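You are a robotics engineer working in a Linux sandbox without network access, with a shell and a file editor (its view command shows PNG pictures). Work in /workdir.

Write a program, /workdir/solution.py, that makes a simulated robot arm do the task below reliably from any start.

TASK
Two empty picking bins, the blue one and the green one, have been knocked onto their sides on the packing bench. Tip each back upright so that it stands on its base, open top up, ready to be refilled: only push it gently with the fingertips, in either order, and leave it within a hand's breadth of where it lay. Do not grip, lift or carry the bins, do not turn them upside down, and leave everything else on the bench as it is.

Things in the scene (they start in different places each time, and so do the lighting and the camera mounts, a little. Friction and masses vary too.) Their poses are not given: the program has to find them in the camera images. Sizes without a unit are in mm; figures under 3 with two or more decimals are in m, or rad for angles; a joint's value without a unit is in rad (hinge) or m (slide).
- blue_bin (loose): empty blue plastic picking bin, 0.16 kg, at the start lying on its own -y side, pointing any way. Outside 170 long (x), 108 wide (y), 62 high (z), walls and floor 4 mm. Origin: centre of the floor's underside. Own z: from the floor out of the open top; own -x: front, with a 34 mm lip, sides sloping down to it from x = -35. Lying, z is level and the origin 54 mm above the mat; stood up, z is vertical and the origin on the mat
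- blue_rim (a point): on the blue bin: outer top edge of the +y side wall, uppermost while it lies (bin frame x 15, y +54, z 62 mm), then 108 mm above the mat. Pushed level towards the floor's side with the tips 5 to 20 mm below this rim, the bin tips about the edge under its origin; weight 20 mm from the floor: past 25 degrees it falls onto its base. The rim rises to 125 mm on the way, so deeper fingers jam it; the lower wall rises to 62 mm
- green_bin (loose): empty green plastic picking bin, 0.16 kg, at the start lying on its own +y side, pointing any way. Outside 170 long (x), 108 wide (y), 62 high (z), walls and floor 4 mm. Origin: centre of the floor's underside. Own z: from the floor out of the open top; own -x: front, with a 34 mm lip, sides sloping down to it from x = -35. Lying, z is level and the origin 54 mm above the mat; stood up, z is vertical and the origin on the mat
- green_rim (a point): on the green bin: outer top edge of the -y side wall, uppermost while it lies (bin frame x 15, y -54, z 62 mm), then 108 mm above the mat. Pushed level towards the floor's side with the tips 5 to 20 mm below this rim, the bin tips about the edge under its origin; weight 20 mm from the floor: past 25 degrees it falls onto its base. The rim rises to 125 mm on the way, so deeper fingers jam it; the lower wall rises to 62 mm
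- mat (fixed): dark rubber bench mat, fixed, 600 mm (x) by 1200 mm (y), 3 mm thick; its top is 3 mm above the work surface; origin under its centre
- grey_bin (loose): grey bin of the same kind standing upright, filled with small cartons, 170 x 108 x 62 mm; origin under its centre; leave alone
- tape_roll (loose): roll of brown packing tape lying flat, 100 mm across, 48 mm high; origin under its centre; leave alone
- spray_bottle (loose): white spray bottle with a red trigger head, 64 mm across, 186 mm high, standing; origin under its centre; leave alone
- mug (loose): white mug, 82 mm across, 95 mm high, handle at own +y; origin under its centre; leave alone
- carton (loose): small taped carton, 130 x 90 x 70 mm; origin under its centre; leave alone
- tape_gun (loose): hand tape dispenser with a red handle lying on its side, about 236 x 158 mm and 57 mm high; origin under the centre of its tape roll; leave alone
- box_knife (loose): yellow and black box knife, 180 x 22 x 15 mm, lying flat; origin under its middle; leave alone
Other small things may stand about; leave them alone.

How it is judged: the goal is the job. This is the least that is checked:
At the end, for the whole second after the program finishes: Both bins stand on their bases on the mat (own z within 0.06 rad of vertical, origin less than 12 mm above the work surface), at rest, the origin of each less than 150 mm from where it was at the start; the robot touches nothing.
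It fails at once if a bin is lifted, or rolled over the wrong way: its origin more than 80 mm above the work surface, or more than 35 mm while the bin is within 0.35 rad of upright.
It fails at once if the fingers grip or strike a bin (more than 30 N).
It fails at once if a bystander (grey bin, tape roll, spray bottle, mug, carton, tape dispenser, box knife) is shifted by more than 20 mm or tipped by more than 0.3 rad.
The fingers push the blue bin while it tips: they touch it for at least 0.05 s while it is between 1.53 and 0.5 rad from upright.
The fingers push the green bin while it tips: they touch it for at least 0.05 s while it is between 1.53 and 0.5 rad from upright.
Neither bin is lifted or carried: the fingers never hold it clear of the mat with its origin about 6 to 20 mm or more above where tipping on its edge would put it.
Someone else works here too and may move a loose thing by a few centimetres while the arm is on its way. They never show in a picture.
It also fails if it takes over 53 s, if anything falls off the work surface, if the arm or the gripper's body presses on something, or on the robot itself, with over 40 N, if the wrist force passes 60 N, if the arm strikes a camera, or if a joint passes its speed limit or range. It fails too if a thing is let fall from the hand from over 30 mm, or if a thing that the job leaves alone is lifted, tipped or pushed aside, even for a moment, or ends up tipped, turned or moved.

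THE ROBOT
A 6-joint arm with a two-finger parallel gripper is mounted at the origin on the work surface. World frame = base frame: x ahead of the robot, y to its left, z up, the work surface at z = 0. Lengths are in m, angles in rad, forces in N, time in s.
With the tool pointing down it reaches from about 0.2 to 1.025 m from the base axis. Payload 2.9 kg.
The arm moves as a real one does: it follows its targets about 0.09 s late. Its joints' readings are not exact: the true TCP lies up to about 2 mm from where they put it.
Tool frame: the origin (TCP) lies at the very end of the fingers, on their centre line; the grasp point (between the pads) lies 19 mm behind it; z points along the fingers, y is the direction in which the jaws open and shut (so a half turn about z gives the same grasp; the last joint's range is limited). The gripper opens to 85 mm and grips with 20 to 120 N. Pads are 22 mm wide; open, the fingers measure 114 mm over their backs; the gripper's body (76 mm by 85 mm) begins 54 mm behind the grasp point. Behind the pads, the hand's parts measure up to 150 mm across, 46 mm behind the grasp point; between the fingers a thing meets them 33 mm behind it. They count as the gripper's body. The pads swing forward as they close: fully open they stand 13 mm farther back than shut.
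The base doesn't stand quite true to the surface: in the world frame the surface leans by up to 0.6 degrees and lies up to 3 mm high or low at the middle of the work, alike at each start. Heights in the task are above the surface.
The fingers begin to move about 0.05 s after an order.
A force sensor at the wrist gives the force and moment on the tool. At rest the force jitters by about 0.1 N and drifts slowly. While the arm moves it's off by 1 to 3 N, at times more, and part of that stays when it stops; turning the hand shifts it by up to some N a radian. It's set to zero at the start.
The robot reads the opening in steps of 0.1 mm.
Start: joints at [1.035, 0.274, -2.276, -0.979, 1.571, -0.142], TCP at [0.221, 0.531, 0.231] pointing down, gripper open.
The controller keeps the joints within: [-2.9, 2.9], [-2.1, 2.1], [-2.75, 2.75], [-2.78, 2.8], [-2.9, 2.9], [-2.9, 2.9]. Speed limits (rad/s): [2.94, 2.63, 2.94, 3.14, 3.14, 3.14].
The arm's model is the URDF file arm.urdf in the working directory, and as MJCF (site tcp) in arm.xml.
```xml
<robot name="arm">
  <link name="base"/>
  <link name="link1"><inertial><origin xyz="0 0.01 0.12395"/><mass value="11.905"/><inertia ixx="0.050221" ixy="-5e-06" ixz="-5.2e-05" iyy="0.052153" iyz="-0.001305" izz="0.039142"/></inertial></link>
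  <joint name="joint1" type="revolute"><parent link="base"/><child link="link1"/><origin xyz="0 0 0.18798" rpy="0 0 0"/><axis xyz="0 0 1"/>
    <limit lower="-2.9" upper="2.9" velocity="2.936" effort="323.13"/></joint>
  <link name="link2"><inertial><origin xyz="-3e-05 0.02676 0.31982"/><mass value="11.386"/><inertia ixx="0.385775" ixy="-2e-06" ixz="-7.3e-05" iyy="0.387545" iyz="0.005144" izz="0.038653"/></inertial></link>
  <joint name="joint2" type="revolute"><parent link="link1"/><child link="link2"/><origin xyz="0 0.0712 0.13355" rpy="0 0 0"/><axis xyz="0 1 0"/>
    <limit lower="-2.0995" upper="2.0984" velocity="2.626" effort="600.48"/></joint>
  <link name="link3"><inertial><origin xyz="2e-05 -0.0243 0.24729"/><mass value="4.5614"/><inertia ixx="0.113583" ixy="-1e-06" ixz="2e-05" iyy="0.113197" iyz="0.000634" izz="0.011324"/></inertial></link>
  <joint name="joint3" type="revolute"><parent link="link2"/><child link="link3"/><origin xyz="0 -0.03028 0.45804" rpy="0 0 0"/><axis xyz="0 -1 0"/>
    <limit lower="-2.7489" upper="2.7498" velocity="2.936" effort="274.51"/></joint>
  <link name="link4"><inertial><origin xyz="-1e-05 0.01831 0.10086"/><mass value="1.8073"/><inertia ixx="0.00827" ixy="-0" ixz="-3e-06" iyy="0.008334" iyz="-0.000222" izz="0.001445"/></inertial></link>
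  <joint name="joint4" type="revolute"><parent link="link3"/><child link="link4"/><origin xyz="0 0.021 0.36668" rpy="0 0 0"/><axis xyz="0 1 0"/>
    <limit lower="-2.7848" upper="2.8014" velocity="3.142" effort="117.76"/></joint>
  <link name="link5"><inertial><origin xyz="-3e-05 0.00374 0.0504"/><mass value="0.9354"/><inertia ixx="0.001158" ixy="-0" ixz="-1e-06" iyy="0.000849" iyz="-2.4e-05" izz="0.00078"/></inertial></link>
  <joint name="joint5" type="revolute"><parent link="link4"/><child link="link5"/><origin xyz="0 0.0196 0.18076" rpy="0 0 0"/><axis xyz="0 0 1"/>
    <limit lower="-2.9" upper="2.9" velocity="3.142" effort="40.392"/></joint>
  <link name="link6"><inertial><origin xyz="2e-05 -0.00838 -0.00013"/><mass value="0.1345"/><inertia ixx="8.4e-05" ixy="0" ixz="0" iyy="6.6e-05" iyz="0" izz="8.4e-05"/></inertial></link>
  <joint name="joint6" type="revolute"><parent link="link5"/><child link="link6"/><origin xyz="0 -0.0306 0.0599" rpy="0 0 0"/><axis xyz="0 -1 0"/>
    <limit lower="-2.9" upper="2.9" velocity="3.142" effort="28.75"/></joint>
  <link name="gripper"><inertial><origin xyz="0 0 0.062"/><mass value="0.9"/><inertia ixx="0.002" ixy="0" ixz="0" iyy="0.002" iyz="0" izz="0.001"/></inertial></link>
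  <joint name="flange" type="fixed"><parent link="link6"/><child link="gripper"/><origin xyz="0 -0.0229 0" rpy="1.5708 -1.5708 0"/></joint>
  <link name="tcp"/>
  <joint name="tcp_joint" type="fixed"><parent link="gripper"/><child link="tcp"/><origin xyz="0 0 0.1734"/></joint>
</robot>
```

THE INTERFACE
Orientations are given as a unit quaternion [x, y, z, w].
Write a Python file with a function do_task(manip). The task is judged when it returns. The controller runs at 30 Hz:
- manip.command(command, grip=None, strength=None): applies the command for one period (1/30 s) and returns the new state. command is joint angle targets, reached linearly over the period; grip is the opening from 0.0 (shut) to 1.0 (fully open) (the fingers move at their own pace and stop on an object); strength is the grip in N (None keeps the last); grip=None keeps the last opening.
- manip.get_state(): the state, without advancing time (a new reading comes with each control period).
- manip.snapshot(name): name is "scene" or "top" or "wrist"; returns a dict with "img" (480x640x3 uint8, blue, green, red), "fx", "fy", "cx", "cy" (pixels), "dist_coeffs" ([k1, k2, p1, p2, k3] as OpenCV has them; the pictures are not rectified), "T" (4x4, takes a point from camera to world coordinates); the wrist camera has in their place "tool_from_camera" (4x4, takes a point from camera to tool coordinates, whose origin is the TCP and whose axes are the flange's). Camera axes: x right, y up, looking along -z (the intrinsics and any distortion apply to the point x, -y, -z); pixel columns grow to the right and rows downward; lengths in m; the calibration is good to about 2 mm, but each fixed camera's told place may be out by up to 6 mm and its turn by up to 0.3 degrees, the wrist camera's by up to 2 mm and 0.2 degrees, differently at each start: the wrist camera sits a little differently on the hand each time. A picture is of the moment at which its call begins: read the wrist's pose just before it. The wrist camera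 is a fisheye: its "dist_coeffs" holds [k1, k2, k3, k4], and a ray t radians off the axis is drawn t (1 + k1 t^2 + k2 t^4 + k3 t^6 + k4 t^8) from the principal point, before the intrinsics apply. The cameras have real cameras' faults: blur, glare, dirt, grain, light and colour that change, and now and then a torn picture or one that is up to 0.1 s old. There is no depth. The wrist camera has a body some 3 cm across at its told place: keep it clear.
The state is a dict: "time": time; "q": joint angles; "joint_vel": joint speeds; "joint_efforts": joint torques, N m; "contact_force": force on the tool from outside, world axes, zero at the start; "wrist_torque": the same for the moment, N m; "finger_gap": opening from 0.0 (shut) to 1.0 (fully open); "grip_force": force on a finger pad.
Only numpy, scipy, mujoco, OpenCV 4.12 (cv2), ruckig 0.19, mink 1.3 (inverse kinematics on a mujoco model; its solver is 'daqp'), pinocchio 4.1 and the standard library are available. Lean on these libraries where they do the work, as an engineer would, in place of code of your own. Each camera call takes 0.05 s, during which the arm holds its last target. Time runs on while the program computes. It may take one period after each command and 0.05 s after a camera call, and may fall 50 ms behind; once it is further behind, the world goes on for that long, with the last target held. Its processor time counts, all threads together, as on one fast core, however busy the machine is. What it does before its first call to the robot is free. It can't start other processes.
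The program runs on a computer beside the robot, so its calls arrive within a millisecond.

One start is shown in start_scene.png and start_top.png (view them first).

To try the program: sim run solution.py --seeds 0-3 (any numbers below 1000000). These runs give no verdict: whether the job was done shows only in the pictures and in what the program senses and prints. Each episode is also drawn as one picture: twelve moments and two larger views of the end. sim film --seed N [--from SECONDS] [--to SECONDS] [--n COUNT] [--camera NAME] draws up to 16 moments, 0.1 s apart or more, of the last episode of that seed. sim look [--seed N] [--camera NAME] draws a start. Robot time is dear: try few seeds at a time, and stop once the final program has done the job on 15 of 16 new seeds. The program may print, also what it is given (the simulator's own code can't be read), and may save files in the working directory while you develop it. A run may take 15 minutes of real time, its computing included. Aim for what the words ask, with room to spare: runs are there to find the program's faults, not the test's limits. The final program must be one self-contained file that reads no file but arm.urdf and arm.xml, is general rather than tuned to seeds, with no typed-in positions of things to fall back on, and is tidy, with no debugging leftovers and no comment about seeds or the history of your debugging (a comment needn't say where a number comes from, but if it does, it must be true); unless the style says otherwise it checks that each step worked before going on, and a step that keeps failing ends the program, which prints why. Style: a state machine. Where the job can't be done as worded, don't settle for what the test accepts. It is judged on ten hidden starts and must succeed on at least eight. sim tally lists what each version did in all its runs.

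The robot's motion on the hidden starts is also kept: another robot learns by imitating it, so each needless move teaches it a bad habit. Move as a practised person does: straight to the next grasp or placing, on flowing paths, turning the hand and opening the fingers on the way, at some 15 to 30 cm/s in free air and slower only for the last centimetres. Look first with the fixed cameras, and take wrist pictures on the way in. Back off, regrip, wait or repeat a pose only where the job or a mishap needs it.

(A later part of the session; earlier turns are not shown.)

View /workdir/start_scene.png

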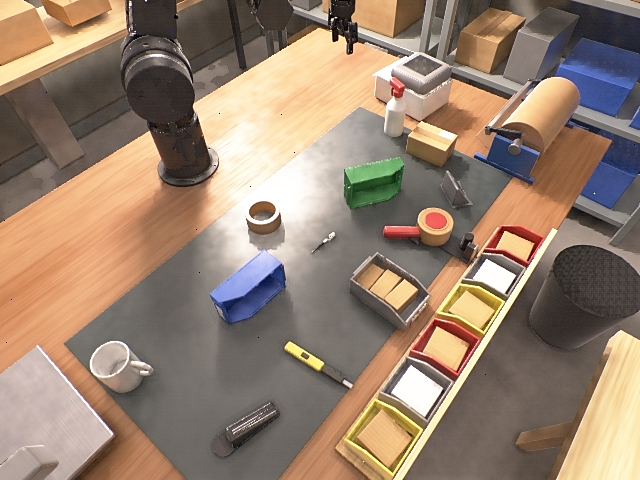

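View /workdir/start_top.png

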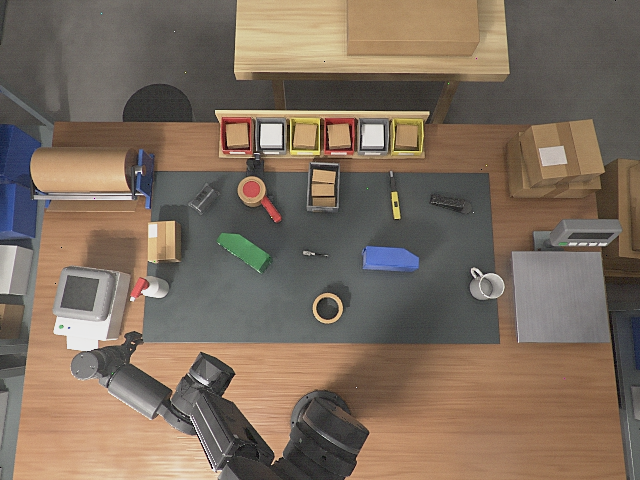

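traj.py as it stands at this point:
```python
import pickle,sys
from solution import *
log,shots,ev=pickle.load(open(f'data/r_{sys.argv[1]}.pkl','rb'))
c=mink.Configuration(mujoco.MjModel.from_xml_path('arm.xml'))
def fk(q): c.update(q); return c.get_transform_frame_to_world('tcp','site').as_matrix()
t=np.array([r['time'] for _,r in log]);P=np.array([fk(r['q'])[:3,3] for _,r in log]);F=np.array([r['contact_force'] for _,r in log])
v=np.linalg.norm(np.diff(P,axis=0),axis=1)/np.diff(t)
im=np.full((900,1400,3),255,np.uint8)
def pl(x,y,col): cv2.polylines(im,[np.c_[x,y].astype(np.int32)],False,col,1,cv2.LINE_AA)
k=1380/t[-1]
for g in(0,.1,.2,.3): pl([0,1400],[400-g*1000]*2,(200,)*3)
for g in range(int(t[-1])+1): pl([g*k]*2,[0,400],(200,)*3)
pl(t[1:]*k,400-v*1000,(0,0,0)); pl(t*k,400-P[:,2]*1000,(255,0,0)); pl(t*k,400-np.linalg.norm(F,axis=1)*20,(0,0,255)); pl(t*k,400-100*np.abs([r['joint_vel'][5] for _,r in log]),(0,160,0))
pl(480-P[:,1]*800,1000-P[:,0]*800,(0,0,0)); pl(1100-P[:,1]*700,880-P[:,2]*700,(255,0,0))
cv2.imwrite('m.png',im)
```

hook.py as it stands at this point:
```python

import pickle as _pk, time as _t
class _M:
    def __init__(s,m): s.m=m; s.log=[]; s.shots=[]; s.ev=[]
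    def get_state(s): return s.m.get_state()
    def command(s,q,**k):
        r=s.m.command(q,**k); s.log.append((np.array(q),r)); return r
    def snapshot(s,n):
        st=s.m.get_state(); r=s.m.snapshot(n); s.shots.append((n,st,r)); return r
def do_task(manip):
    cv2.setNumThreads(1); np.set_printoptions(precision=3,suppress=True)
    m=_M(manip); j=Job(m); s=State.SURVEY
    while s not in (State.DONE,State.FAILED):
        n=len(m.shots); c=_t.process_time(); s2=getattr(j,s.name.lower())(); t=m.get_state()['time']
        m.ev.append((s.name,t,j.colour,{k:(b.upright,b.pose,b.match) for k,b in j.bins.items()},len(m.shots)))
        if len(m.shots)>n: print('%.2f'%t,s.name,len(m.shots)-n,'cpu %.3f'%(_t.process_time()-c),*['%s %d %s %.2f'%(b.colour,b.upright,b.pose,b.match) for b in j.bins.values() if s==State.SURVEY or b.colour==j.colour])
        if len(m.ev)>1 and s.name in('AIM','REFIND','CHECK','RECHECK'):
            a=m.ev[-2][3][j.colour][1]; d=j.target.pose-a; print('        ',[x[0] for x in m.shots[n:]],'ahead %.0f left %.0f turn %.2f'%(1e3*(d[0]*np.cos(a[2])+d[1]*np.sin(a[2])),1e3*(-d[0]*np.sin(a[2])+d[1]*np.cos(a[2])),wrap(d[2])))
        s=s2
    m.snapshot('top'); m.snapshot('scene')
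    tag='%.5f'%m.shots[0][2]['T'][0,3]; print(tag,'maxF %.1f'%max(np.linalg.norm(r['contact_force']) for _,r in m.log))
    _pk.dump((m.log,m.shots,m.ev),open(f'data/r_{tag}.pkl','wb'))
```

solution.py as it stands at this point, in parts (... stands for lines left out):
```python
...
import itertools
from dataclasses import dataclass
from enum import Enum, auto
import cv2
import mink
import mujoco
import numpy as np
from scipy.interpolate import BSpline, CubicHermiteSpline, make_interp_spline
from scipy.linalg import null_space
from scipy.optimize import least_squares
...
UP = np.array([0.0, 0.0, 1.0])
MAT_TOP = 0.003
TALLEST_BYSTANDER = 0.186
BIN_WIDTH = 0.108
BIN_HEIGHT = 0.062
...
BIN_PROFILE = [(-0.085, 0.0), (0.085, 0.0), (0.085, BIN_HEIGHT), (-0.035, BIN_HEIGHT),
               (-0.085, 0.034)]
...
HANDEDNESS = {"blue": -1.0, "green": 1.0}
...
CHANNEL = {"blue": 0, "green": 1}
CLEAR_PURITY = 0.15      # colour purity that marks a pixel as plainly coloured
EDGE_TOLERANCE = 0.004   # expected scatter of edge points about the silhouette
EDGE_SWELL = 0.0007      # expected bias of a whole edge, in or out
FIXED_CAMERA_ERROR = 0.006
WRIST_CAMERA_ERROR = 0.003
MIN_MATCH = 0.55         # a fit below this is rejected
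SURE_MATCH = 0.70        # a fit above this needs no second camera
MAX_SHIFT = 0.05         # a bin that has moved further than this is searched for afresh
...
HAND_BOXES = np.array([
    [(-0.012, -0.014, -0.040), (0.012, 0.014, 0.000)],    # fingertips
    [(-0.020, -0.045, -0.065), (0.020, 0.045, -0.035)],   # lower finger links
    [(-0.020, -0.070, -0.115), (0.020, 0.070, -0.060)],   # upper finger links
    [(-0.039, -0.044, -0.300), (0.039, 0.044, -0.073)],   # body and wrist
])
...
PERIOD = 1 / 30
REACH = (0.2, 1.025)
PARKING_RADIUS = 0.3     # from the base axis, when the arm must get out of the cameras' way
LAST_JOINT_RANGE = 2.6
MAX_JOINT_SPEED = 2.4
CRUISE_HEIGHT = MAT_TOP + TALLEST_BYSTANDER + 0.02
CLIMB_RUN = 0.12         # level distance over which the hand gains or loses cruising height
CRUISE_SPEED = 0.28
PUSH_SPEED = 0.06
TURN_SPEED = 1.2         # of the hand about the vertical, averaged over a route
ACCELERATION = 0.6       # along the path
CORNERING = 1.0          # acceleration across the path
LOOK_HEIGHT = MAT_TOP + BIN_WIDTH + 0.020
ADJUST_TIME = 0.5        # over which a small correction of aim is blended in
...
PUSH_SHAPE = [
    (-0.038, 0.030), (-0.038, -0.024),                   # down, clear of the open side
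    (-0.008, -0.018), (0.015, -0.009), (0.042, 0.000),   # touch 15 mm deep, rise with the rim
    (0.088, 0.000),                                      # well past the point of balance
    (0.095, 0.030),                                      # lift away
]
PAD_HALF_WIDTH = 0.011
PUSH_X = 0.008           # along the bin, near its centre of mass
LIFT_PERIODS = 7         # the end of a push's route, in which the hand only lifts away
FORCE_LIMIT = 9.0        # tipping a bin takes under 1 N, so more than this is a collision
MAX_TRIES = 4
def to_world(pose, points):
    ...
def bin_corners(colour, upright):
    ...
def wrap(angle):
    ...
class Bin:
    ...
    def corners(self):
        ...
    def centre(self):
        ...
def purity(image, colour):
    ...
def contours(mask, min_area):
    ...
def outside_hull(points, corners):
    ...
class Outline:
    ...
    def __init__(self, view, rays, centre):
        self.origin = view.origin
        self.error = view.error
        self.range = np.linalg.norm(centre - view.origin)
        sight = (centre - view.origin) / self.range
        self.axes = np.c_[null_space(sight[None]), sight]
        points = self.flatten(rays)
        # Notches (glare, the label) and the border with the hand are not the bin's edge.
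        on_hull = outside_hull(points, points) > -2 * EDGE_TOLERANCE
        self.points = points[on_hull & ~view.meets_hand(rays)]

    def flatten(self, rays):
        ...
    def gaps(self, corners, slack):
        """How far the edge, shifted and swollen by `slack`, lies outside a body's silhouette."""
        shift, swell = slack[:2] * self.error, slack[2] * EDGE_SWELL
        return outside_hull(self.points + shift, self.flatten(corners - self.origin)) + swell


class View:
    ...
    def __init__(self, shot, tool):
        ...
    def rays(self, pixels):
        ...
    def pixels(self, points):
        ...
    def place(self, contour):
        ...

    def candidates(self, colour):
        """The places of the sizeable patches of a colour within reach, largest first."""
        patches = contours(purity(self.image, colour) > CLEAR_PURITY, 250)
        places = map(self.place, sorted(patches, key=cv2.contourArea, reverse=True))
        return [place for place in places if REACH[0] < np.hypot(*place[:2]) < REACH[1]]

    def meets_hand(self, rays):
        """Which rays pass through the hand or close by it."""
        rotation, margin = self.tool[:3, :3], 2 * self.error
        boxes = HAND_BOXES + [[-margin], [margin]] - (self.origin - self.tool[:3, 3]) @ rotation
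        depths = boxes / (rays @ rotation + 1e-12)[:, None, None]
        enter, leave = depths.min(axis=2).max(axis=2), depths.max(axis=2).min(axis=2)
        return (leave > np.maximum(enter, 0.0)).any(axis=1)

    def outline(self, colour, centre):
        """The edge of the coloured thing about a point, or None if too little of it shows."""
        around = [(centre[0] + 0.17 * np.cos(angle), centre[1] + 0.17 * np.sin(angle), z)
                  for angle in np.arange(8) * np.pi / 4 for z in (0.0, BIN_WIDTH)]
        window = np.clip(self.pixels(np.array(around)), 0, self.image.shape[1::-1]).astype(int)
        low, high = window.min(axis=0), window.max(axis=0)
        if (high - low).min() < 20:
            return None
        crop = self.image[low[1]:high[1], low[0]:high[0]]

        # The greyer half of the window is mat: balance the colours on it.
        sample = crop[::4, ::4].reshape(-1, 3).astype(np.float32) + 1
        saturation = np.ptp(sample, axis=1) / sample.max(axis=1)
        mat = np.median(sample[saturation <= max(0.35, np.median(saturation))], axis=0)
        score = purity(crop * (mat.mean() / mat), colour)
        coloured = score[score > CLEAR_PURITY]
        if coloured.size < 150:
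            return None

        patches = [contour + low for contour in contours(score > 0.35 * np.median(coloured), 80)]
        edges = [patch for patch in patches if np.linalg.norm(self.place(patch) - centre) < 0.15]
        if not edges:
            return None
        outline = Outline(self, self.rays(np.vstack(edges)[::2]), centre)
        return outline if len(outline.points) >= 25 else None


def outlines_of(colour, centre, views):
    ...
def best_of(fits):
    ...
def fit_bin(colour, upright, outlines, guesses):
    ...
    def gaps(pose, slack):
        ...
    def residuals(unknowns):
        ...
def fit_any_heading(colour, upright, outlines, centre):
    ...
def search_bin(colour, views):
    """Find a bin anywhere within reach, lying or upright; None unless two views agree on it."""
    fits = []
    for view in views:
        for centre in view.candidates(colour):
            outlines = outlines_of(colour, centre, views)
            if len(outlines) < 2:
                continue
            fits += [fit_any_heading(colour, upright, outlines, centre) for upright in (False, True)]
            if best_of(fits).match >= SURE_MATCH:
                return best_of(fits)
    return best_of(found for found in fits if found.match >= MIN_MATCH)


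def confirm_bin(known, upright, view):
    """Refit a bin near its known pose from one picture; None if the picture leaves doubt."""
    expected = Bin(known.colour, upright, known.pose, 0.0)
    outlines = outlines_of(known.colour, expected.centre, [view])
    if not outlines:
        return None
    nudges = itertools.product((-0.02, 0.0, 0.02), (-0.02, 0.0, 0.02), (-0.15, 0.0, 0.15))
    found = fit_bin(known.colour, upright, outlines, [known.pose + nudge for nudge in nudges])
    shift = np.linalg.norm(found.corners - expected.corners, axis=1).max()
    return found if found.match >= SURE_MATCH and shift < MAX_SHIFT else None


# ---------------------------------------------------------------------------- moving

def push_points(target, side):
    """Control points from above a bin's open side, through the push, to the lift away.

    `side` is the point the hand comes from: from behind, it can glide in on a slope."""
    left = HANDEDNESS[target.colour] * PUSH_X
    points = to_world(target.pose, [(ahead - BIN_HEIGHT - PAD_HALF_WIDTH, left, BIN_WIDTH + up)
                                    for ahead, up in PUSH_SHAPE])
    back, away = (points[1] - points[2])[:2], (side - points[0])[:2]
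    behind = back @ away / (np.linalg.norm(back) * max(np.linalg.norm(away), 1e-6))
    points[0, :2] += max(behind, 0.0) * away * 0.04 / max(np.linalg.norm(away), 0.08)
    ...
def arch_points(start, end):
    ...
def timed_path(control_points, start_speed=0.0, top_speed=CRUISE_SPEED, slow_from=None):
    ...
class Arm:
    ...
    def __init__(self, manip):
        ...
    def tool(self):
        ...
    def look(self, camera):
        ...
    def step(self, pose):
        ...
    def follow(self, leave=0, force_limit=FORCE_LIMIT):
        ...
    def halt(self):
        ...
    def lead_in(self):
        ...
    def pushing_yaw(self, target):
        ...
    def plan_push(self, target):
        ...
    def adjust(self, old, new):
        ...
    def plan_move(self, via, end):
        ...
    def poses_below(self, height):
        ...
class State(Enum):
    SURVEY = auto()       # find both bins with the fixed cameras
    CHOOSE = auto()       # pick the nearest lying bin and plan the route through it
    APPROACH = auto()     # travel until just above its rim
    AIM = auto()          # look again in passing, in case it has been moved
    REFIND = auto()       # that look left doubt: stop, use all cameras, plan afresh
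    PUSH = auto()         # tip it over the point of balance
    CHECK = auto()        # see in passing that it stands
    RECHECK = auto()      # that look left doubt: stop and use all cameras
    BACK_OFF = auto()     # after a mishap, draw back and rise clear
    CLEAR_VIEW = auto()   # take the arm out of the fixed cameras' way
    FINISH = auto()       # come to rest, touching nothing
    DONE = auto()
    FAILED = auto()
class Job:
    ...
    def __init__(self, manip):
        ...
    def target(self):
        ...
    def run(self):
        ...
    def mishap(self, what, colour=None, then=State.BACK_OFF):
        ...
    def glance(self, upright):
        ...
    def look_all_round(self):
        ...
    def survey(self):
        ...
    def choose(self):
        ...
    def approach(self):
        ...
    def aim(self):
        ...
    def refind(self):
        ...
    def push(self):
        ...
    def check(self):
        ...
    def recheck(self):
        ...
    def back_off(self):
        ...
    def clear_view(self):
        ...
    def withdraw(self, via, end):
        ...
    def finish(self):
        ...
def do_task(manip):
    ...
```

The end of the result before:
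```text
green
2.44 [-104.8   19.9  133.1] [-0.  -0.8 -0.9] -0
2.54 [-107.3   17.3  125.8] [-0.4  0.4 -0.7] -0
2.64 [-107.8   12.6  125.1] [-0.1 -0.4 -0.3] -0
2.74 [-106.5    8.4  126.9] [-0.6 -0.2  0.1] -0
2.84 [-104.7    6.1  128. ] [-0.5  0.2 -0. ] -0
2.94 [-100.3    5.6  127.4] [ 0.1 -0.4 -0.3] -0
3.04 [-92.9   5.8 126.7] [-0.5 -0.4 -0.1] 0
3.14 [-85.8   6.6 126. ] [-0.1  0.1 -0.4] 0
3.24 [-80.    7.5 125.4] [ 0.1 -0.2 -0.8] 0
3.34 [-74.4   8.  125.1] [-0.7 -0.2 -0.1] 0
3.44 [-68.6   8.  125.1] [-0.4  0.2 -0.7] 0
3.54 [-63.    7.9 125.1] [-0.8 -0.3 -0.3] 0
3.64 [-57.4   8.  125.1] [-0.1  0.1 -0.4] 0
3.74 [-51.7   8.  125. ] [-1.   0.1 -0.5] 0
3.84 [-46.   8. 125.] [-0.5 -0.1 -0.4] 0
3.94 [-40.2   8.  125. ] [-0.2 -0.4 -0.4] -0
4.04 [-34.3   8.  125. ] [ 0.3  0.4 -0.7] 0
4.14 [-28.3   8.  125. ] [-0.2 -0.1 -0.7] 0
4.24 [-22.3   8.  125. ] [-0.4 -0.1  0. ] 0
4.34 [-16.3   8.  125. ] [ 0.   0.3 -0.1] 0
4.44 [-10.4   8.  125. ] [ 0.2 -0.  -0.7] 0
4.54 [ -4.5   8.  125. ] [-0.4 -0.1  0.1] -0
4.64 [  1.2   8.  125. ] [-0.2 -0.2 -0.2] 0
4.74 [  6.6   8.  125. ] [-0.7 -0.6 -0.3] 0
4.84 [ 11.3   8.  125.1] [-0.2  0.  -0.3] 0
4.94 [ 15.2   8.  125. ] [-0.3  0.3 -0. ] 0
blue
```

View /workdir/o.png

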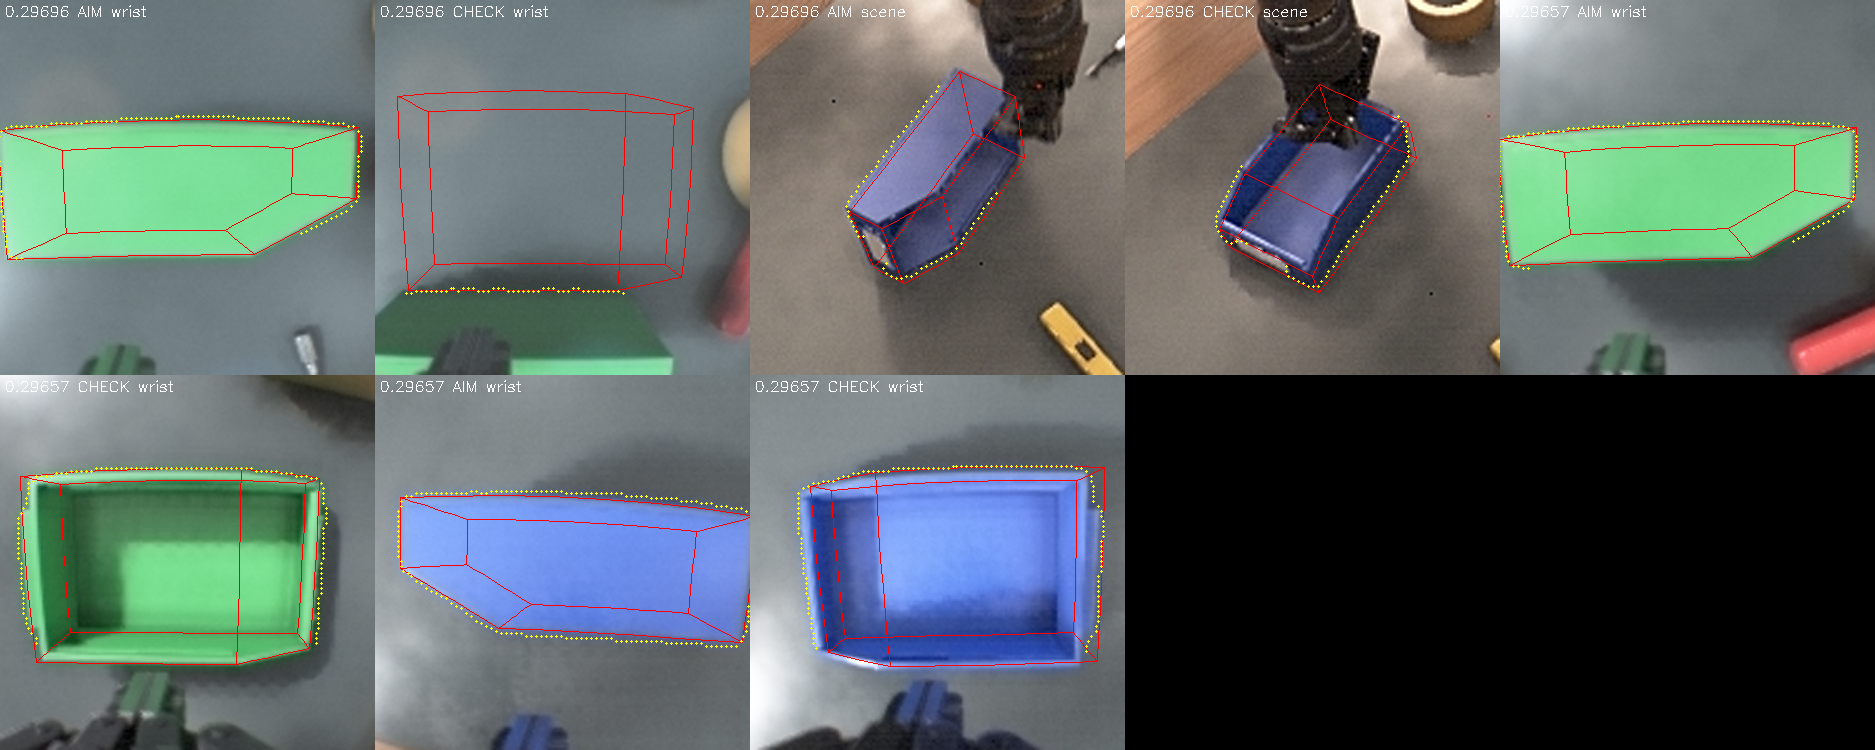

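```bash
cd /workdir; python - <<'E'
s=open('solution.py').read()
def R(a,b):
    global s
    assert s.count(a)==1,a
    s=s.replace(a,b)
R('''        self.origin = view.origin
        self.error = view.error
''','''        self.view = view
''')
R('''        points = self.flatten(rays)
''','''        self.patch = self.flatten(rays)
''')
R("outside_hull(points, points)","outside_hull(self.patch, self.patch)")
R("self.points = points[","self.points = self.patch[")
R("slack[:2] * self.error","slack[:2] * self.view.error")
R('''self.flatten(corners - self.origin)) + swell
''','''self.flatten(corners - self.view.origin)) + swell

    def fills(self, corners):
        """Whether the colour covers most of what the hand leaves in sight of a body."""
        centre = corners.mean(axis=0)
        rays = np.vstack([part * (corners - centre) for part in (0.4, 0.8)]) + centre - self.view.origin
        rays = rays[~self.view.meets_hand(rays)]
        return len(rays) >= 5 and np.mean(outside_hull(self.flatten(rays), self.patch) < 0) > 0.7
''')
R('''        edges = [patch for patch in patches if np.linalg.norm(self.place(patch) - centre) < 0.15]
''','''        edges = [self.rays(patch[::2]) for patch in patches
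                 if np.linalg.norm(self.place(patch) - centre) < 0.15]
        # The bin's colour also shows as a reflection on the fingers.
        edges = [rays for rays in edges if not self.meets_hand(rays).all()]
''')
R("self.rays(np.vstack(edges)[::2])","np.vstack(edges)")
R('''    outlines = outlines_of(known.colour, expected.centre, [view])
    if not outlines:''','''    outline = view.outline(known.colour, expected.centre)
    if outline is None:''')
R("upright, outlines, [known.pose","upright, [outline], [known.pose")
R('''    return found if found.match >= SURE_MATCH and shift < MAX_SHIFT else None''','''    sure = found.match >= SURE_MATCH and shift < MAX_SHIFT and outline.fills(found.corners)
    return found if sure else None''')
R('''            fits += [fit_any_heading(colour, upright, outlines, centre) for upright in (False, True)]
            if best_of(fits).match >= SURE_MATCH:
                return best_of(fits)
''','''            found = best_of(fit_any_heading(colour, up, outlines, centre) for up in (False, True))
            if not any(outline.fills(found.corners) for outline in outlines):
                continue
            if found.match >= SURE_MATCH:
                return found
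            fits.append(found)
''')
open('solution.py','w').write(s)
E
sed -i 's/o\.origin/o.view.origin/' ov.py
cat > t4.py <<'E'
import pickle,sys,glob
from solution import *
c=mink.Configuration(mujoco.MjModel.from_xml_path('arm.xml'))
def fk(q): c.update(q); return c.get_transform_frame_to_world('tcp','site').as_matrix()
rng=np.random.default_rng(0)
for f in sorted(glob.glob('data/r_*.pkl')):
    log,shots,ev=pickle.load(open(f,'rb')); out=[]
    for a,e in zip(ev,ev[1:]):
        if e[0] not in('AIM','CHECK'): continue
        cam,st,sh=shots[a[4]]; v=View(sh,fk(st['q'])); b=Bin(e[2],*a[3][e[2]])
        r=[confirm_bin(b,u,v) for u in(False,True)]; o=f"{e[0][0]}/{cam[0]} L{int(bool(r[0]))}U{int(bool(r[1]))}"
        if e[0]=='AIM' and r[0]:
            E=[]
            for k in range(12):
                t=rng.uniform(0,7); x=confirm_bin(Bin(b.colour,False,r[0].pose+(.033*np.cos(t),.033*np.sin(t),rng.uniform(-.1,.1)),0),False,v)
                E.append(np.linalg.norm(x.centre-r[0].centre)*1e3 if x else np.nan)
            o+=' (rej %d max %.0f)'%(np.isnan(E).sum(),np.nanmax(E))
        out.append(o)
    print(f[7:14],' | '.join(out))
E
OPENBLAS_NUM_THREADS=1 python t4.py
```

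```text
0.28343 A/w L1U0 (rej 0 max 1) | C/s L0U1 | A/w L1U0 (rej 0 max 1) | C/s L0U1
0.28660 A/w L0U0 | C/s L0U1 | A/w L1U0 (rej 0 max 1) | C/s L0U1
0.28765 A/s L1U0 (rej 0 max 1) | C/s L0U1 | A/s L0U0 | C/s L0U1
0.29657 A/w L1U0 (rej 0 max 1) | C/w L0U1 | A/w L1U0 (rej 0 max 1) | C/w L0U1
0.29696 A/w L1U0 (rej 0 max 1) | C/w L0U0 | A/s L1U0 (rej 0 max 1) | C/s L0U1
0.29802 A/s L1U0 (rej 0 max 5) | C/s L0U1 | A/w L1U0 (rej 0 max 1) | C/w L0U1
0.30415 A/w L1U0 (rej 0 max 0) | C/s L0U1 | A/w L0U0 | C/s L0U1
0.31105 A/w L1U0 (rej 0 max 1) | C/w L0U1 | A/w L1U0 (rej 0 max 3) | C/w L0U1
0.31856 A/s L1U0 (rej 0 max 2) | C/s L1U0 | A/s L1U0 (rej 0 max 2) | C/s L0U1 | A/s L1U0 (rej 0 max 1) | C/s L0U1
0.32373 A/w L1U0 (rej 0 max 1) | C/s L0U1 | A/w L1U0 (rej 0 max 1) | C/s L0U1
```

```bash
cd /workdir; cat > t5.py <<'E'
import pickle
from solution import *
c=mink.Configuration(mujoco.MjModel.from_xml_path('arm.xml'))
def fk(q): c.update(q); return c.get_transform_frame_to_world('tcp','site').as_matrix()
for tag in('0.28660','0.28765','0.30415','0.29696','0.31856'):
    log,shots,ev=pickle.load(open(f'data/r_{tag}.pkl','rb'))
    for a,e in zip(ev,ev[1:]):
        if e[0] not in('AIM','CHECK'): continue
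        cam,st,sh=shots[a[4]]; v=View(sh,fk(st['q'])); b=Bin(e[2],*a[3][e[2]]); b.upright=e[0]=='CHECK'
        o=v.outline(b.colour,b.centre); f=fit_bin(b.colour,b.upright,[o],[b.pose]); C=f.corners; ce=f.centre
        r=np.vstack([p*(C-ce) for p in(.4,.8)])+ce-v.origin; r=r[~v.meets_hand(r)]
        print(tag,e[0],cam,len(o.points),'%.2f'%f.match,len(r),(outside_hull(o.flatten(r),o.patch)<0).sum())
E
python t5.py
```

```text
0.28660 AIM wrist 33 0.85 4 4
0.28660 CHECK scene 76 0.88 20 20
0.28660 AIM wrist 67 0.84 12 12
0.28660 CHECK scene 69 0.91 18 18
0.28765 AIM scene 95 0.92 20 20
0.28765 CHECK scene 96 0.84 20 20
0.28765 AIM scene 42 0.93 1 1
0.28765 CHECK scene 66 0.84 9 9
0.30415 AIM wrist 57 0.88 19 16
0.30415 CHECK scene 86 0.77 20 20
0.30415 AIM wrist 62 0.55 6 3
0.30415 CHECK scene 88 0.78 19 19
0.29696 AIM wrist 180 0.95 20 20
0.29696 CHECK wrist 45 0.94 20 0
0.29696 AIM scene 62 0.91 14 14
0.29696 CHECK scene 62 0.91 12 12
0.31856 AIM scene 61 0.86 19 19
0.31856 CHECK scene 70 0.52 19 17
0.31856 AIM scene 60 0.85 19 19
0.31856 CHECK scene 65 0.88 19 19
0.31856 AIM scene 107 0.87 20 20
0.31856 CHECK scene 74 0.95 8 8
```

```bash
cd /workdir; python - <<'E'
s=open('solution.py').read()
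def R(a,b):
    global s
    assert s.count(a)==1,a
    s=s.replace(a,b)
def B(a,b,new):
    global s
    i=s.index(a); j=s.index(b,i); s=s[:i]+new+s[j:]
R('''    def meets_hand(self, rays):
        """Which rays pass through the hand or close by it."""
        rotation, margin = self.tool[:3, :3], 2 * self.error''','''    def meets_hand(self, rays, leeway=2.0):
        """Which rays pass through the hand, or within `leeway` camera errors of it."""
        rotation, margin = self.tool[:3, :3], leeway * self.error''')
R('''        rays = np.vstack([part * (corners - centre) for part in (0.4, 0.8)]) + centre - self.view.origin
        rays = rays[~self.view.meets_hand(rays)]
        return len(rays) >= 5''','''        inside = np.vstack([centre + part * (corners - centre) for part in (0.4, 0.8)])
        rays = inside - self.view.origin
        rays = rays[~self.view.meets_hand(rays, leeway=0.0)]
        return len(rays) >= 3''')
B("def confirm_bin","# ---------------------------------------------------------------------------- moving",'''def confirm_bin(known, upright, view):
    """Refit a bin near its known pose from one picture. None if the picture leaves doubt, or
    shows it lying when it should be upright, or the reverse."""
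    outline = view.outline(known.colour, replace(known, upright=upright).centre)
    if outline is None:
        return None
    nudges = itertools.product((-0.02, 0.0, 0.02), (-0.02, 0.0, 0.02), (-0.15, 0.0, 0.15))
    guesses = [known.pose + nudge for nudge in nudges]

    def plausible(found):
        shift = np.linalg.norm(found.corners - replace(found, pose=known.pose).corners, axis=1)
        return found.match >= SURE_MATCH and shift.max() < MAX_SHIFT and outline.fills(found.corners)

    fits = [fit_bin(known.colour, up, [outline], guesses) for up in (False, True)]
    best = best_of(filter(plausible, fits))
    return best if best and best.upright == upright else None


''')
open('solution.py','w').write(s)
E
OPENBLAS_NUM_THREADS=1 python t4.py; awk 'length>103' solution.py; sed -n 1,75p solution.py; sed -n '/-- moving$/,/-- the job/p' solution.py
```

```bash
cd /workdir; cat solution.py hook.py fault.py > devf.py; sim run devf.py --seeds 9-9; cat solution.py hook.py > dev.py; sim run dev.py --seeds 10-13; python traj.py 0.31105
```

View /workdir/m.png

```text
"""Tip the blue and the green picking bin back onto their bases with the shut fingertips.

Each bin is found by fitting its known silhouette to the edge of its colour in the pictures.
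The hand arches over to the bin's open side, corrects its aim on the way in, pushes the upper
rim past the point of balance and carries on to the next bin. `Job` is the state machine.
"""
import itertools
from dataclasses import dataclass
from enum import Enum, auto

import cv2
import mink
import mujoco
import numpy as np
from scipy.interpolate import BSpline, CubicHermiteSpline, make_interp_spline
from scipy.linalg import null_space
from scipy.optimize import least_squares

# ---- The bench and the bins (metres, radians, seconds, newtons throughout)
UP = np.array([0.0, 0.0, 1.0])
MAT_TOP = 0.003
TALLEST_BYSTANDER = 0.186
BIN_WIDTH = 0.108
BIN_HEIGHT = 0.062
# Corners (x, z) of a side wall in the bin's own frame.
BIN_PROFILE = [(-0.085, 0.0), (0.085, 0.0), (0.085, BIN_HEIGHT), (-0.035, BIN_HEIGHT),
               (-0.085, 0.034)]
# +1 if the lying bin's own x points to the left of the push, -1 if to its right.
HANDEDNESS = {"blue": -1.0, "green": 1.0}

# ---- Seeing
CHANNEL = {"blue": 0, "green": 1}
CLEAR_PURITY = 0.15      # colour purity that marks a pixel as plainly coloured
EDGE_TOLERANCE = 0.004   # expected scatter of edge points about the silhouette
EDGE_SWELL = 0.0007      # expected bias of a whole edge, in or out
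FIXED_CAMERA_ERROR = 0.006
WRIST_CAMERA_ERROR = 0.003
MIN_MATCH = 0.55         # a fit below this is rejected
SURE_MATCH = 0.70        # a fit above this needs no second camera
MAX_SHIFT = 0.05         # a bin that has moved further than this is searched for afresh
# Boxes (low corner, high corner) in the tool frame that enclose the shut hand.
HAND_BOXES = np.array([
    [(-0.012, -0.014, -0.040), (0.012, 0.014, 0.000)],    # fingertips
    [(-0.020, -0.045, -0.065), (0.020, 0.045, -0.035)],   # lower finger links
    [(-0.020, -0.070, -0.115), (0.020, 0.070, -0.060)],   # upper finger links
    [(-0.039, -0.044, -0.300), (0.039, 0.044, -0.073)],   # body and wrist
])

# ---- Moving
PERIOD = 1 / 30
REACH = (0.2, 1.025)
PARKING_RADIUS = 0.3     # from the base axis, when the arm must get out of the cameras' way
LAST_JOINT_RANGE = 2.6
MAX_JOINT_SPEED = 2.4
CRUISE_HEIGHT = MAT_TOP + TALLEST_BYSTANDER + 0.02
CLIMB_RUN = 0.12         # level distance over which the hand gains or loses cruising height
CRUISE_SPEED = 0.28
PUSH_SPEED = 0.06
TURN_SPEED = 1.2         # of the hand about the vertical, averaged over a route
ACCELERATION = 0.6       # along the path
CORNERING = 1.0          # acceleration across the path
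LOOK_HEIGHT = MAT_TOP + BIN_WIDTH + 0.020
ADJUST_TIME = 0.5        # over which a small correction of aim is blended in
# Control points of the push: how far the pads' leading edge is past the rim, and the tips above it.
PUSH_SHAPE = [
    (-0.038, 0.030), (-0.038, -0.024),                   # down, clear of the open side
    (-0.008, -0.018), (0.015, -0.009), (0.042, 0.000),   # touch 15 mm deep, rise with the rim
    (0.088, 0.000),                                      # well past the point of balance
    (0.095, 0.030),                                      # lift away
]
PAD_HALF_WIDTH = 0.011
PUSH_X = 0.008           # along the bin, near its centre of mass
LIFT_PERIODS = 7         # the end of a push's route, in which the hand only lifts away
FORCE_LIMIT = 9.0        # tipping a bin takes under 1 N, so more than this is a collision
MAX_TRIES = 4
# ---------------------------------------------------------------------------- moving

def push_points(target, side):
    """Control points from above a bin's open side, through the push, to the lift away.

    `side` is the point the hand comes from: from behind, it can glide in on a slope."""
    left = HANDEDNESS[target.colour] * PUSH_X
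    points = to_world(target.pose, [(ahead - BIN_HEIGHT - PAD_HALF_WIDTH, left, BIN_WIDTH + up)
                                    for ahead, up in PUSH_SHAPE])
    back, away = (points[1] - points[2])[:2], (side - points[0])[:2]
    behind = back @ away / (np.linalg.norm(back) * max(np.linalg.norm(away), 1e-6))
    points[0, :2] += max(behind, 0.0) * away * 0.04 / max(np.linalg.norm(away), 0.08)
    return points


def arch_points(start, end):
    """Control points that carry the hand over the bystanders; none for a short hop."""
    run = np.linalg.norm((end - start)[:2])
    if run < 1.5 * CLIMB_RUN:
        return []
    share = min(CLIMB_RUN / run, 0.4)
    return [np.r_[(start + (end - start) * part)[:2], height]
            for part, height in ((share, max(CRUISE_HEIGHT, start[2])), (1 - share, CRUISE_HEIGHT))]


def timed_path(control_points, start_speed=0.0, top_speed=CRUISE_SPEED, slow_from=None):
    """Sample a spline once a period, within the limits of speed and acceleration, ending at rest.

    Progress along it is counted in control points; from `slow_from` on it keeps to the pushing
    speed. Returns the positions and the progress at each."""
    count = len(control_points)
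    knots = np.clip(np.arange(-2.0, count + 2), 1, count - 2)
    spline = BSpline(knots, np.array(control_points), 3)
    progress = np.linspace(knots[0], knots[-1], 30 * count)
    steps = np.linalg.norm(np.diff(spline(progress), axis=0), axis=1)
    tangent, bend = spline(progress, 1), spline(progress, 2)
    radius = ((np.linalg.norm(tangent, axis=1) ** 3 + 1e-12)
              / (np.linalg.norm(np.cross(tangent, bend), axis=1) + 1e-12))
    speed = np.clip(np.sqrt(CORNERING * radius), 0.01, top_speed)
    if slow_from is not None:
        length = np.r_[0.0, np.cumsum(steps)]
        distance = np.maximum(np.interp(slow_from, progress, length) - length, 0.0)
        speed = np.minimum(speed, PUSH_SPEED + 1.3 * distance)
    speed[0], speed[-1] = start_speed, 0.0
    for i, step in enumerate(steps):
        speed[i + 1] = min(speed[i + 1], np.sqrt(speed[i] ** 2 + 2 * ACCELERATION * step))
    for i, step in reversed(list(enumerate(steps))):
        speed[i] = min(speed[i], np.sqrt(speed[i + 1] ** 2 + 2 * ACCELERATION * step))
    times = np.r_[0.0, np.cumsum(2 * steps / (speed[1:] + speed[:-1] + 1e-9))]
    progress = np.interp(np.arange(PERIOD, times[-1] + PERIOD, PERIOD), times, progress)
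    return spline(progress), progress


class Arm:
    """Streams a route of downward-pointing hand poses (x, y, z, yaw) to the robot."""

    def __init__(self, manip):
        self.manip = manip
        model = mujoco.MjModel.from_xml_path("arm.xml")
        self.commanded = mink.Configuration(model)
        self.measured = mink.Configuration(model)
        # Yaw costs little, so that it alone gives way if the last joint reaches its limit.
        self.task = mink.FrameTask("tcp", "site", position_cost=1, orientation_cost=(0.5, 0.5, 0.02))
        self.limits = [mink.ConfigurationLimit(model, min_distance_from_limits=0.03)]
        self.commanded.update(np.array(manip.get_state()["q"]))
        tool = self.tool()
        self.pose = np.r_[tool[:3, 3], np.arctan2(tool[1, 0], tool[0, 0])]
        self.velocity = np.zeros(4)
        self.route = np.empty((0, 4))

    def tool(self):
        self.measured.update(np.array(self.manip.get_state()["q"]))
        return self.measured.get_transform_frame_to_world("tcp", "site").as_matrix()

    def look(self, camera):
        tool = self.tool()
        return View(self.manip.snapshot(camera), tool)

    def step(self, pose):
        """Command one pose, fingers shut, and return the size of the force on the hand."""
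        rotation = mink.SO3.from_rpy_radians(np.pi, 0.0, pose[3])
        self.task.set_target(mink.SE3.from_rotation_and_translation(rotation, pose[:3]))
        rates = mink.solve_ik(self.commanded, [self.task], PERIOD, "daqp", 1e-8, limits=self.limits)
        rates /= max(1.0, np.abs(rates).max() / MAX_JOINT_SPEED)
        self.commanded.integrate_inplace(rates, PERIOD)
        self.velocity, self.pose = (pose - self.pose) / PERIOD, pose
        state = self.manip.command(self.commanded.q, grip=0.0, strength=20.0)
        return np.linalg.norm(state["contact_force"])

    def follow(self, leave=0, force_limit=FORCE_LIMIT):
        """Follow the route until `leave` poses remain. False if the hand was stopped by a force."""
        while len(self.route) > leave:
            pose, self.route = self.route[0], self.route[1:]
            if self.step(pose) > force_limit:
                self.pose = np.r_[self.tool()[:3, 3], pose[3]]
                self.halt()
                return False
        return True

    def halt(self):
        self.velocity, self.route = np.zeros(4), self.route[:0]

    def lead_in(self):
        """First control points of a route that carries on from the present motion."""
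        return [self.pose[:3], self.pose[:3] + 0.15 * self.velocity[:3]]

    def pushing_yaw(self, target):
        """The yaw that puts the pads' side edges to the rim; the fingers' backs have a step that
        would catch it. Of the two such yaws the nearer wins, the one with the camera ahead if
        there is little in it, provided the last joint allows."""
        swing = wrap(np.arctan2(*target.pose[1::-1]) - np.arctan2(*self.pose[1::-1]))
        turns = wrap(target.pose[2] + np.array([0.0, np.pi]) - self.pose[3])
        last_joint = self.commanded.q[5]
        overrun = np.abs(last_joint + swing - turns) > max(LAST_JOINT_RANGE, abs(last_joint) + 0.3)
        return self.pose[3] + turns[np.argmin(np.abs(turns) + (0.0, 0.5) + 2 * np.pi * overrun)]

    def plan_push(self, target):
        """Route the hand to a bin and through the push in one movement."""
        points = self.lead_in()
        push = push_points(target, points[-1])
        points += arch_points(points[-1], push[0])
        above = len(points)
        end_yaw = self.pushing_yaw(target)
        turn_time = max(abs(end_yaw - self.pose[3]) / TURN_SPEED, PERIOD)
        speed = np.clip(np.linalg.norm(push[1] - points[0]) / turn_time, PUSH_SPEED, CRUISE_SPEED)
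        path, progress = timed_path([*points, *push], np.linalg.norm(self.velocity[:3]), speed,
                                    slow_from=above + 1.8)
        times = PERIOD * np.arange(1, len(path) + 1)
        turned = times[np.searchsorted(progress, above + 0.5)]
        yaw = CubicHermiteSpline([0.0, turned], [self.pose[3], end_yaw], [self.velocity[3], 0.0])
        self.route = np.c_[path, yaw(np.minimum(times, turned))]

    def adjust(self, old, new):
        """Ease the route over from one pose of a bin to another, hanging back if it is far."""
        turn = wrap(new[2] - old[2])
        offsets = self.route[:, :3] - (old[0], old[1], MAT_TOP)
        change = np.c_[to_world((new[0], new[1], turn), offsets), self.route[:, 3] + turn] - self.route
        delay = max(np.linalg.norm(change[0, :3]) - 0.012, 1e-6) / PUSH_SPEED
        planned = PERIOD * np.arange(len(self.route))
        times = np.arange(0.0, planned[-1] + delay, PERIOD)
        held_back = times + delay * np.expm1(-times / delay)
        route, change = (make_interp_spline(planned, poses, k=1)(held_back)
                         for poses in (self.route, change))
        part = np.minimum(times / ADJUST_TIME, 1.0)[:, None]
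        self.route = route + part ** 2 * (3 - 2 * part) * change

    def plan_move(self, via, end):
        """Route the hand from rest to a point, rounding the corner `via`."""
        path, _ = timed_path([*self.lead_in(), via, end])
        self.route = np.c_[path, np.full(len(path), self.pose[3])]

    def poses_below(self, height):
        """How many poses remain once the route has come down through a height."""
        below = self.route[:, 2] < height
        return len(below) - 1 - int(np.argmax(below[1:] & ~below[:-1]))


# ---------------------------------------------------------------------------- the job
Traceback (most recent call last):
  File "/workdir/t4.py", line 11, in <module>
    r=[confirm_bin(b,u,v) for u in(False,True)]; o=f"{e[0][0]}/{cam[0]} L{int(bool(r[0]))}U{int(bool(r[1]))}"
       ~~~~~~~~~~~^^^^^^^
  File "/workdir/solution.py", line 303, in confirm_bin
    outline = view.outline(known.colour, replace(known, upright=upright).centre)
                                         ^^^^^^^
NameError: name 'replace' is not defined
```

```text
seed 9: stopped at 0.10 s: the program stopped with an error, or used up its computing time (0.1 s)
  peaks (forces smoothed over 0.04 s; joint_speed as a share of its limit): {'wrist_N': 0.02, 'joint_speed': 0.0}
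  printed:
    Traceback (most recent call last):
      File "/workdir/devf.py", line 639, in do_task
        n=len(m.shots); c=_t.process_time(); s2=getattr(j,s.name.lower())(); t=m.get_state()['time']
                                                ~~~~~~~~~~~~~~~~~~~~~~~~~^^
      File "/workdir/devf.py", line 663, in _su
        return s.mishap('was not found (injected)',None,State.CLEAR_VIEW) if _n[2]==2 else _s(s)
                                                                                           ~~^^^
      File "/workdir/devf.py", line 544, in survey
        alone = confirm_bin(found, found.upright, scene) or found
                ~~~~~~~~~~~^^^^^^^^^^^^^^^^^^^^^^^^^^^^^
      File "/workdir/devf.py", line 303, in confirm_bin
        outline = view.outline(known.colour, replace(known, upright=upright).centre)
                                             ^^^^^^^
    NameError: name 'replace' is not defined
1 run
seed 10: stopped at 0.10 s: the program stopped with an error, or used up its computing time (0.1 s)
  peaks (forces smoothed over 0.04 s; joint_speed as a share of its limit): {'wrist_N': 0.02, 'joint_speed': 0.0}
  printed:
    Traceback (most recent call last):
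      File "/workdir/dev.py", line 639, in do_task
        n=len(m.shots); c=_t.process_time(); s2=getattr(j,s.name.lower())(); t=m.get_state()['time']
                                                ~~~~~~~~~~~~~~~~~~~~~~~~~^^
      File "/workdir/dev.py", line 544, in survey
        alone = confirm_bin(found, found.upright, scene) or found
                ~~~~~~~~~~~^^^^^^^^^^^^^^^^^^^^^^^^^^^^^
      File "/workdir/dev.py", line 303, in confirm_bin
        outline = view.outline(known.colour, replace(known, upright=upright).centre)
                                             ^^^^^^^
    NameError: name 'replace' is not defined
seed 11: stopped at 0.10 s: the program stopped with an error, or used up its computing time (0.1 s)
  peaks (forces smoothed over 0.04 s; joint_speed as a share of its limit): {'wrist_N': 0.02, 'joint_speed': 0.0}
  printed:
    Traceback (most recent call last):
      File "/workdir/dev.py", line 639, in do_task
        n=len(m.shots); c=_t.process_time(); s2=getattr(j,s.name.lower())(); t=m.get_state()['time']
                                                ~~~~~~~~~~~~~~~~~~~~~~~~~^^
      File "/workdir/dev.py", line 544, in survey
        alone = confirm_bin(found, found.upright, scene) or found
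                ~~~~~~~~~~~^^^^^^^^^^^^^^^^^^^^^^^^^^^^^
      File "/workdir/dev.py", line 303, in confirm_bin
        outline = view.outline(known.colour, replace(known, upright=upright).centre)
                                             ^^^^^^^
    NameError: name 'replace' is not defined
seed 12: stopped at 0.10 s: the program stopped with an error, or used up its computing time (0.1 s)
  peaks (forces smoothed over 0.04 s; joint_speed as a share of its limit): {'wrist_N': 0.02, 'joint_speed': 0.0}
  printed:
    Traceback (most recent call last):
      File "/workdir/dev.py", line 639, in do_task
        n=len(m.shots); c=_t.process_time(); s2=getattr(j,s.name.lower())(); t=m.get_state()['time']
                                                ~~~~~~~~~~~~~~~~~~~~~~~~~^^
      File "/workdir/dev.py", line 544, in survey
        alone = confirm_bin(found, found.upright, scene) or found
                ~~~~~~~~~~~^^^^^^^^^^^^^^^^^^^^^^^^^^^^^
      File "/workdir/dev.py", line 303, in confirm_bin
        outline = view.outline(known.colour, replace(known, upright=upright).centre)
                                             ^^^^^^^
    NameError: name 'replace' is not defined
seed 13: stopped at 0.10 s: the program stopped with an error, or used up its computing time (0.1 s)
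  peaks (forces smoothed over 0.04 s; joint_speed as a share of its limit): {'wrist_N': 0.02, 'joint_speed': 0.0}
  printed:
    Traceback (most recent call last):
      File "/workdir/dev.py", line 639, in do_task
        n=len(m.shots); c=_t.process_time(); s2=getattr(j,s.name.lower())(); t=m.get_state()['time']
                                                ~~~~~~~~~~~~~~~~~~~~~~~~~^^
      File "/workdir/dev.py", line 544, in survey
        alone = confirm_bin(found, found.upright, scene) or found
                ~~~~~~~~~~~^^^^^^^^^^^^^^^^^^^^^^^^^^^^^
      File "/workdir/dev.py", line 303, in confirm_bin
        outline = view.outline(known.colour, replace(known, upright=upright).centre)
                                             ^^^^^^^
    NameError: name 'replace' is not defined
4 run
```

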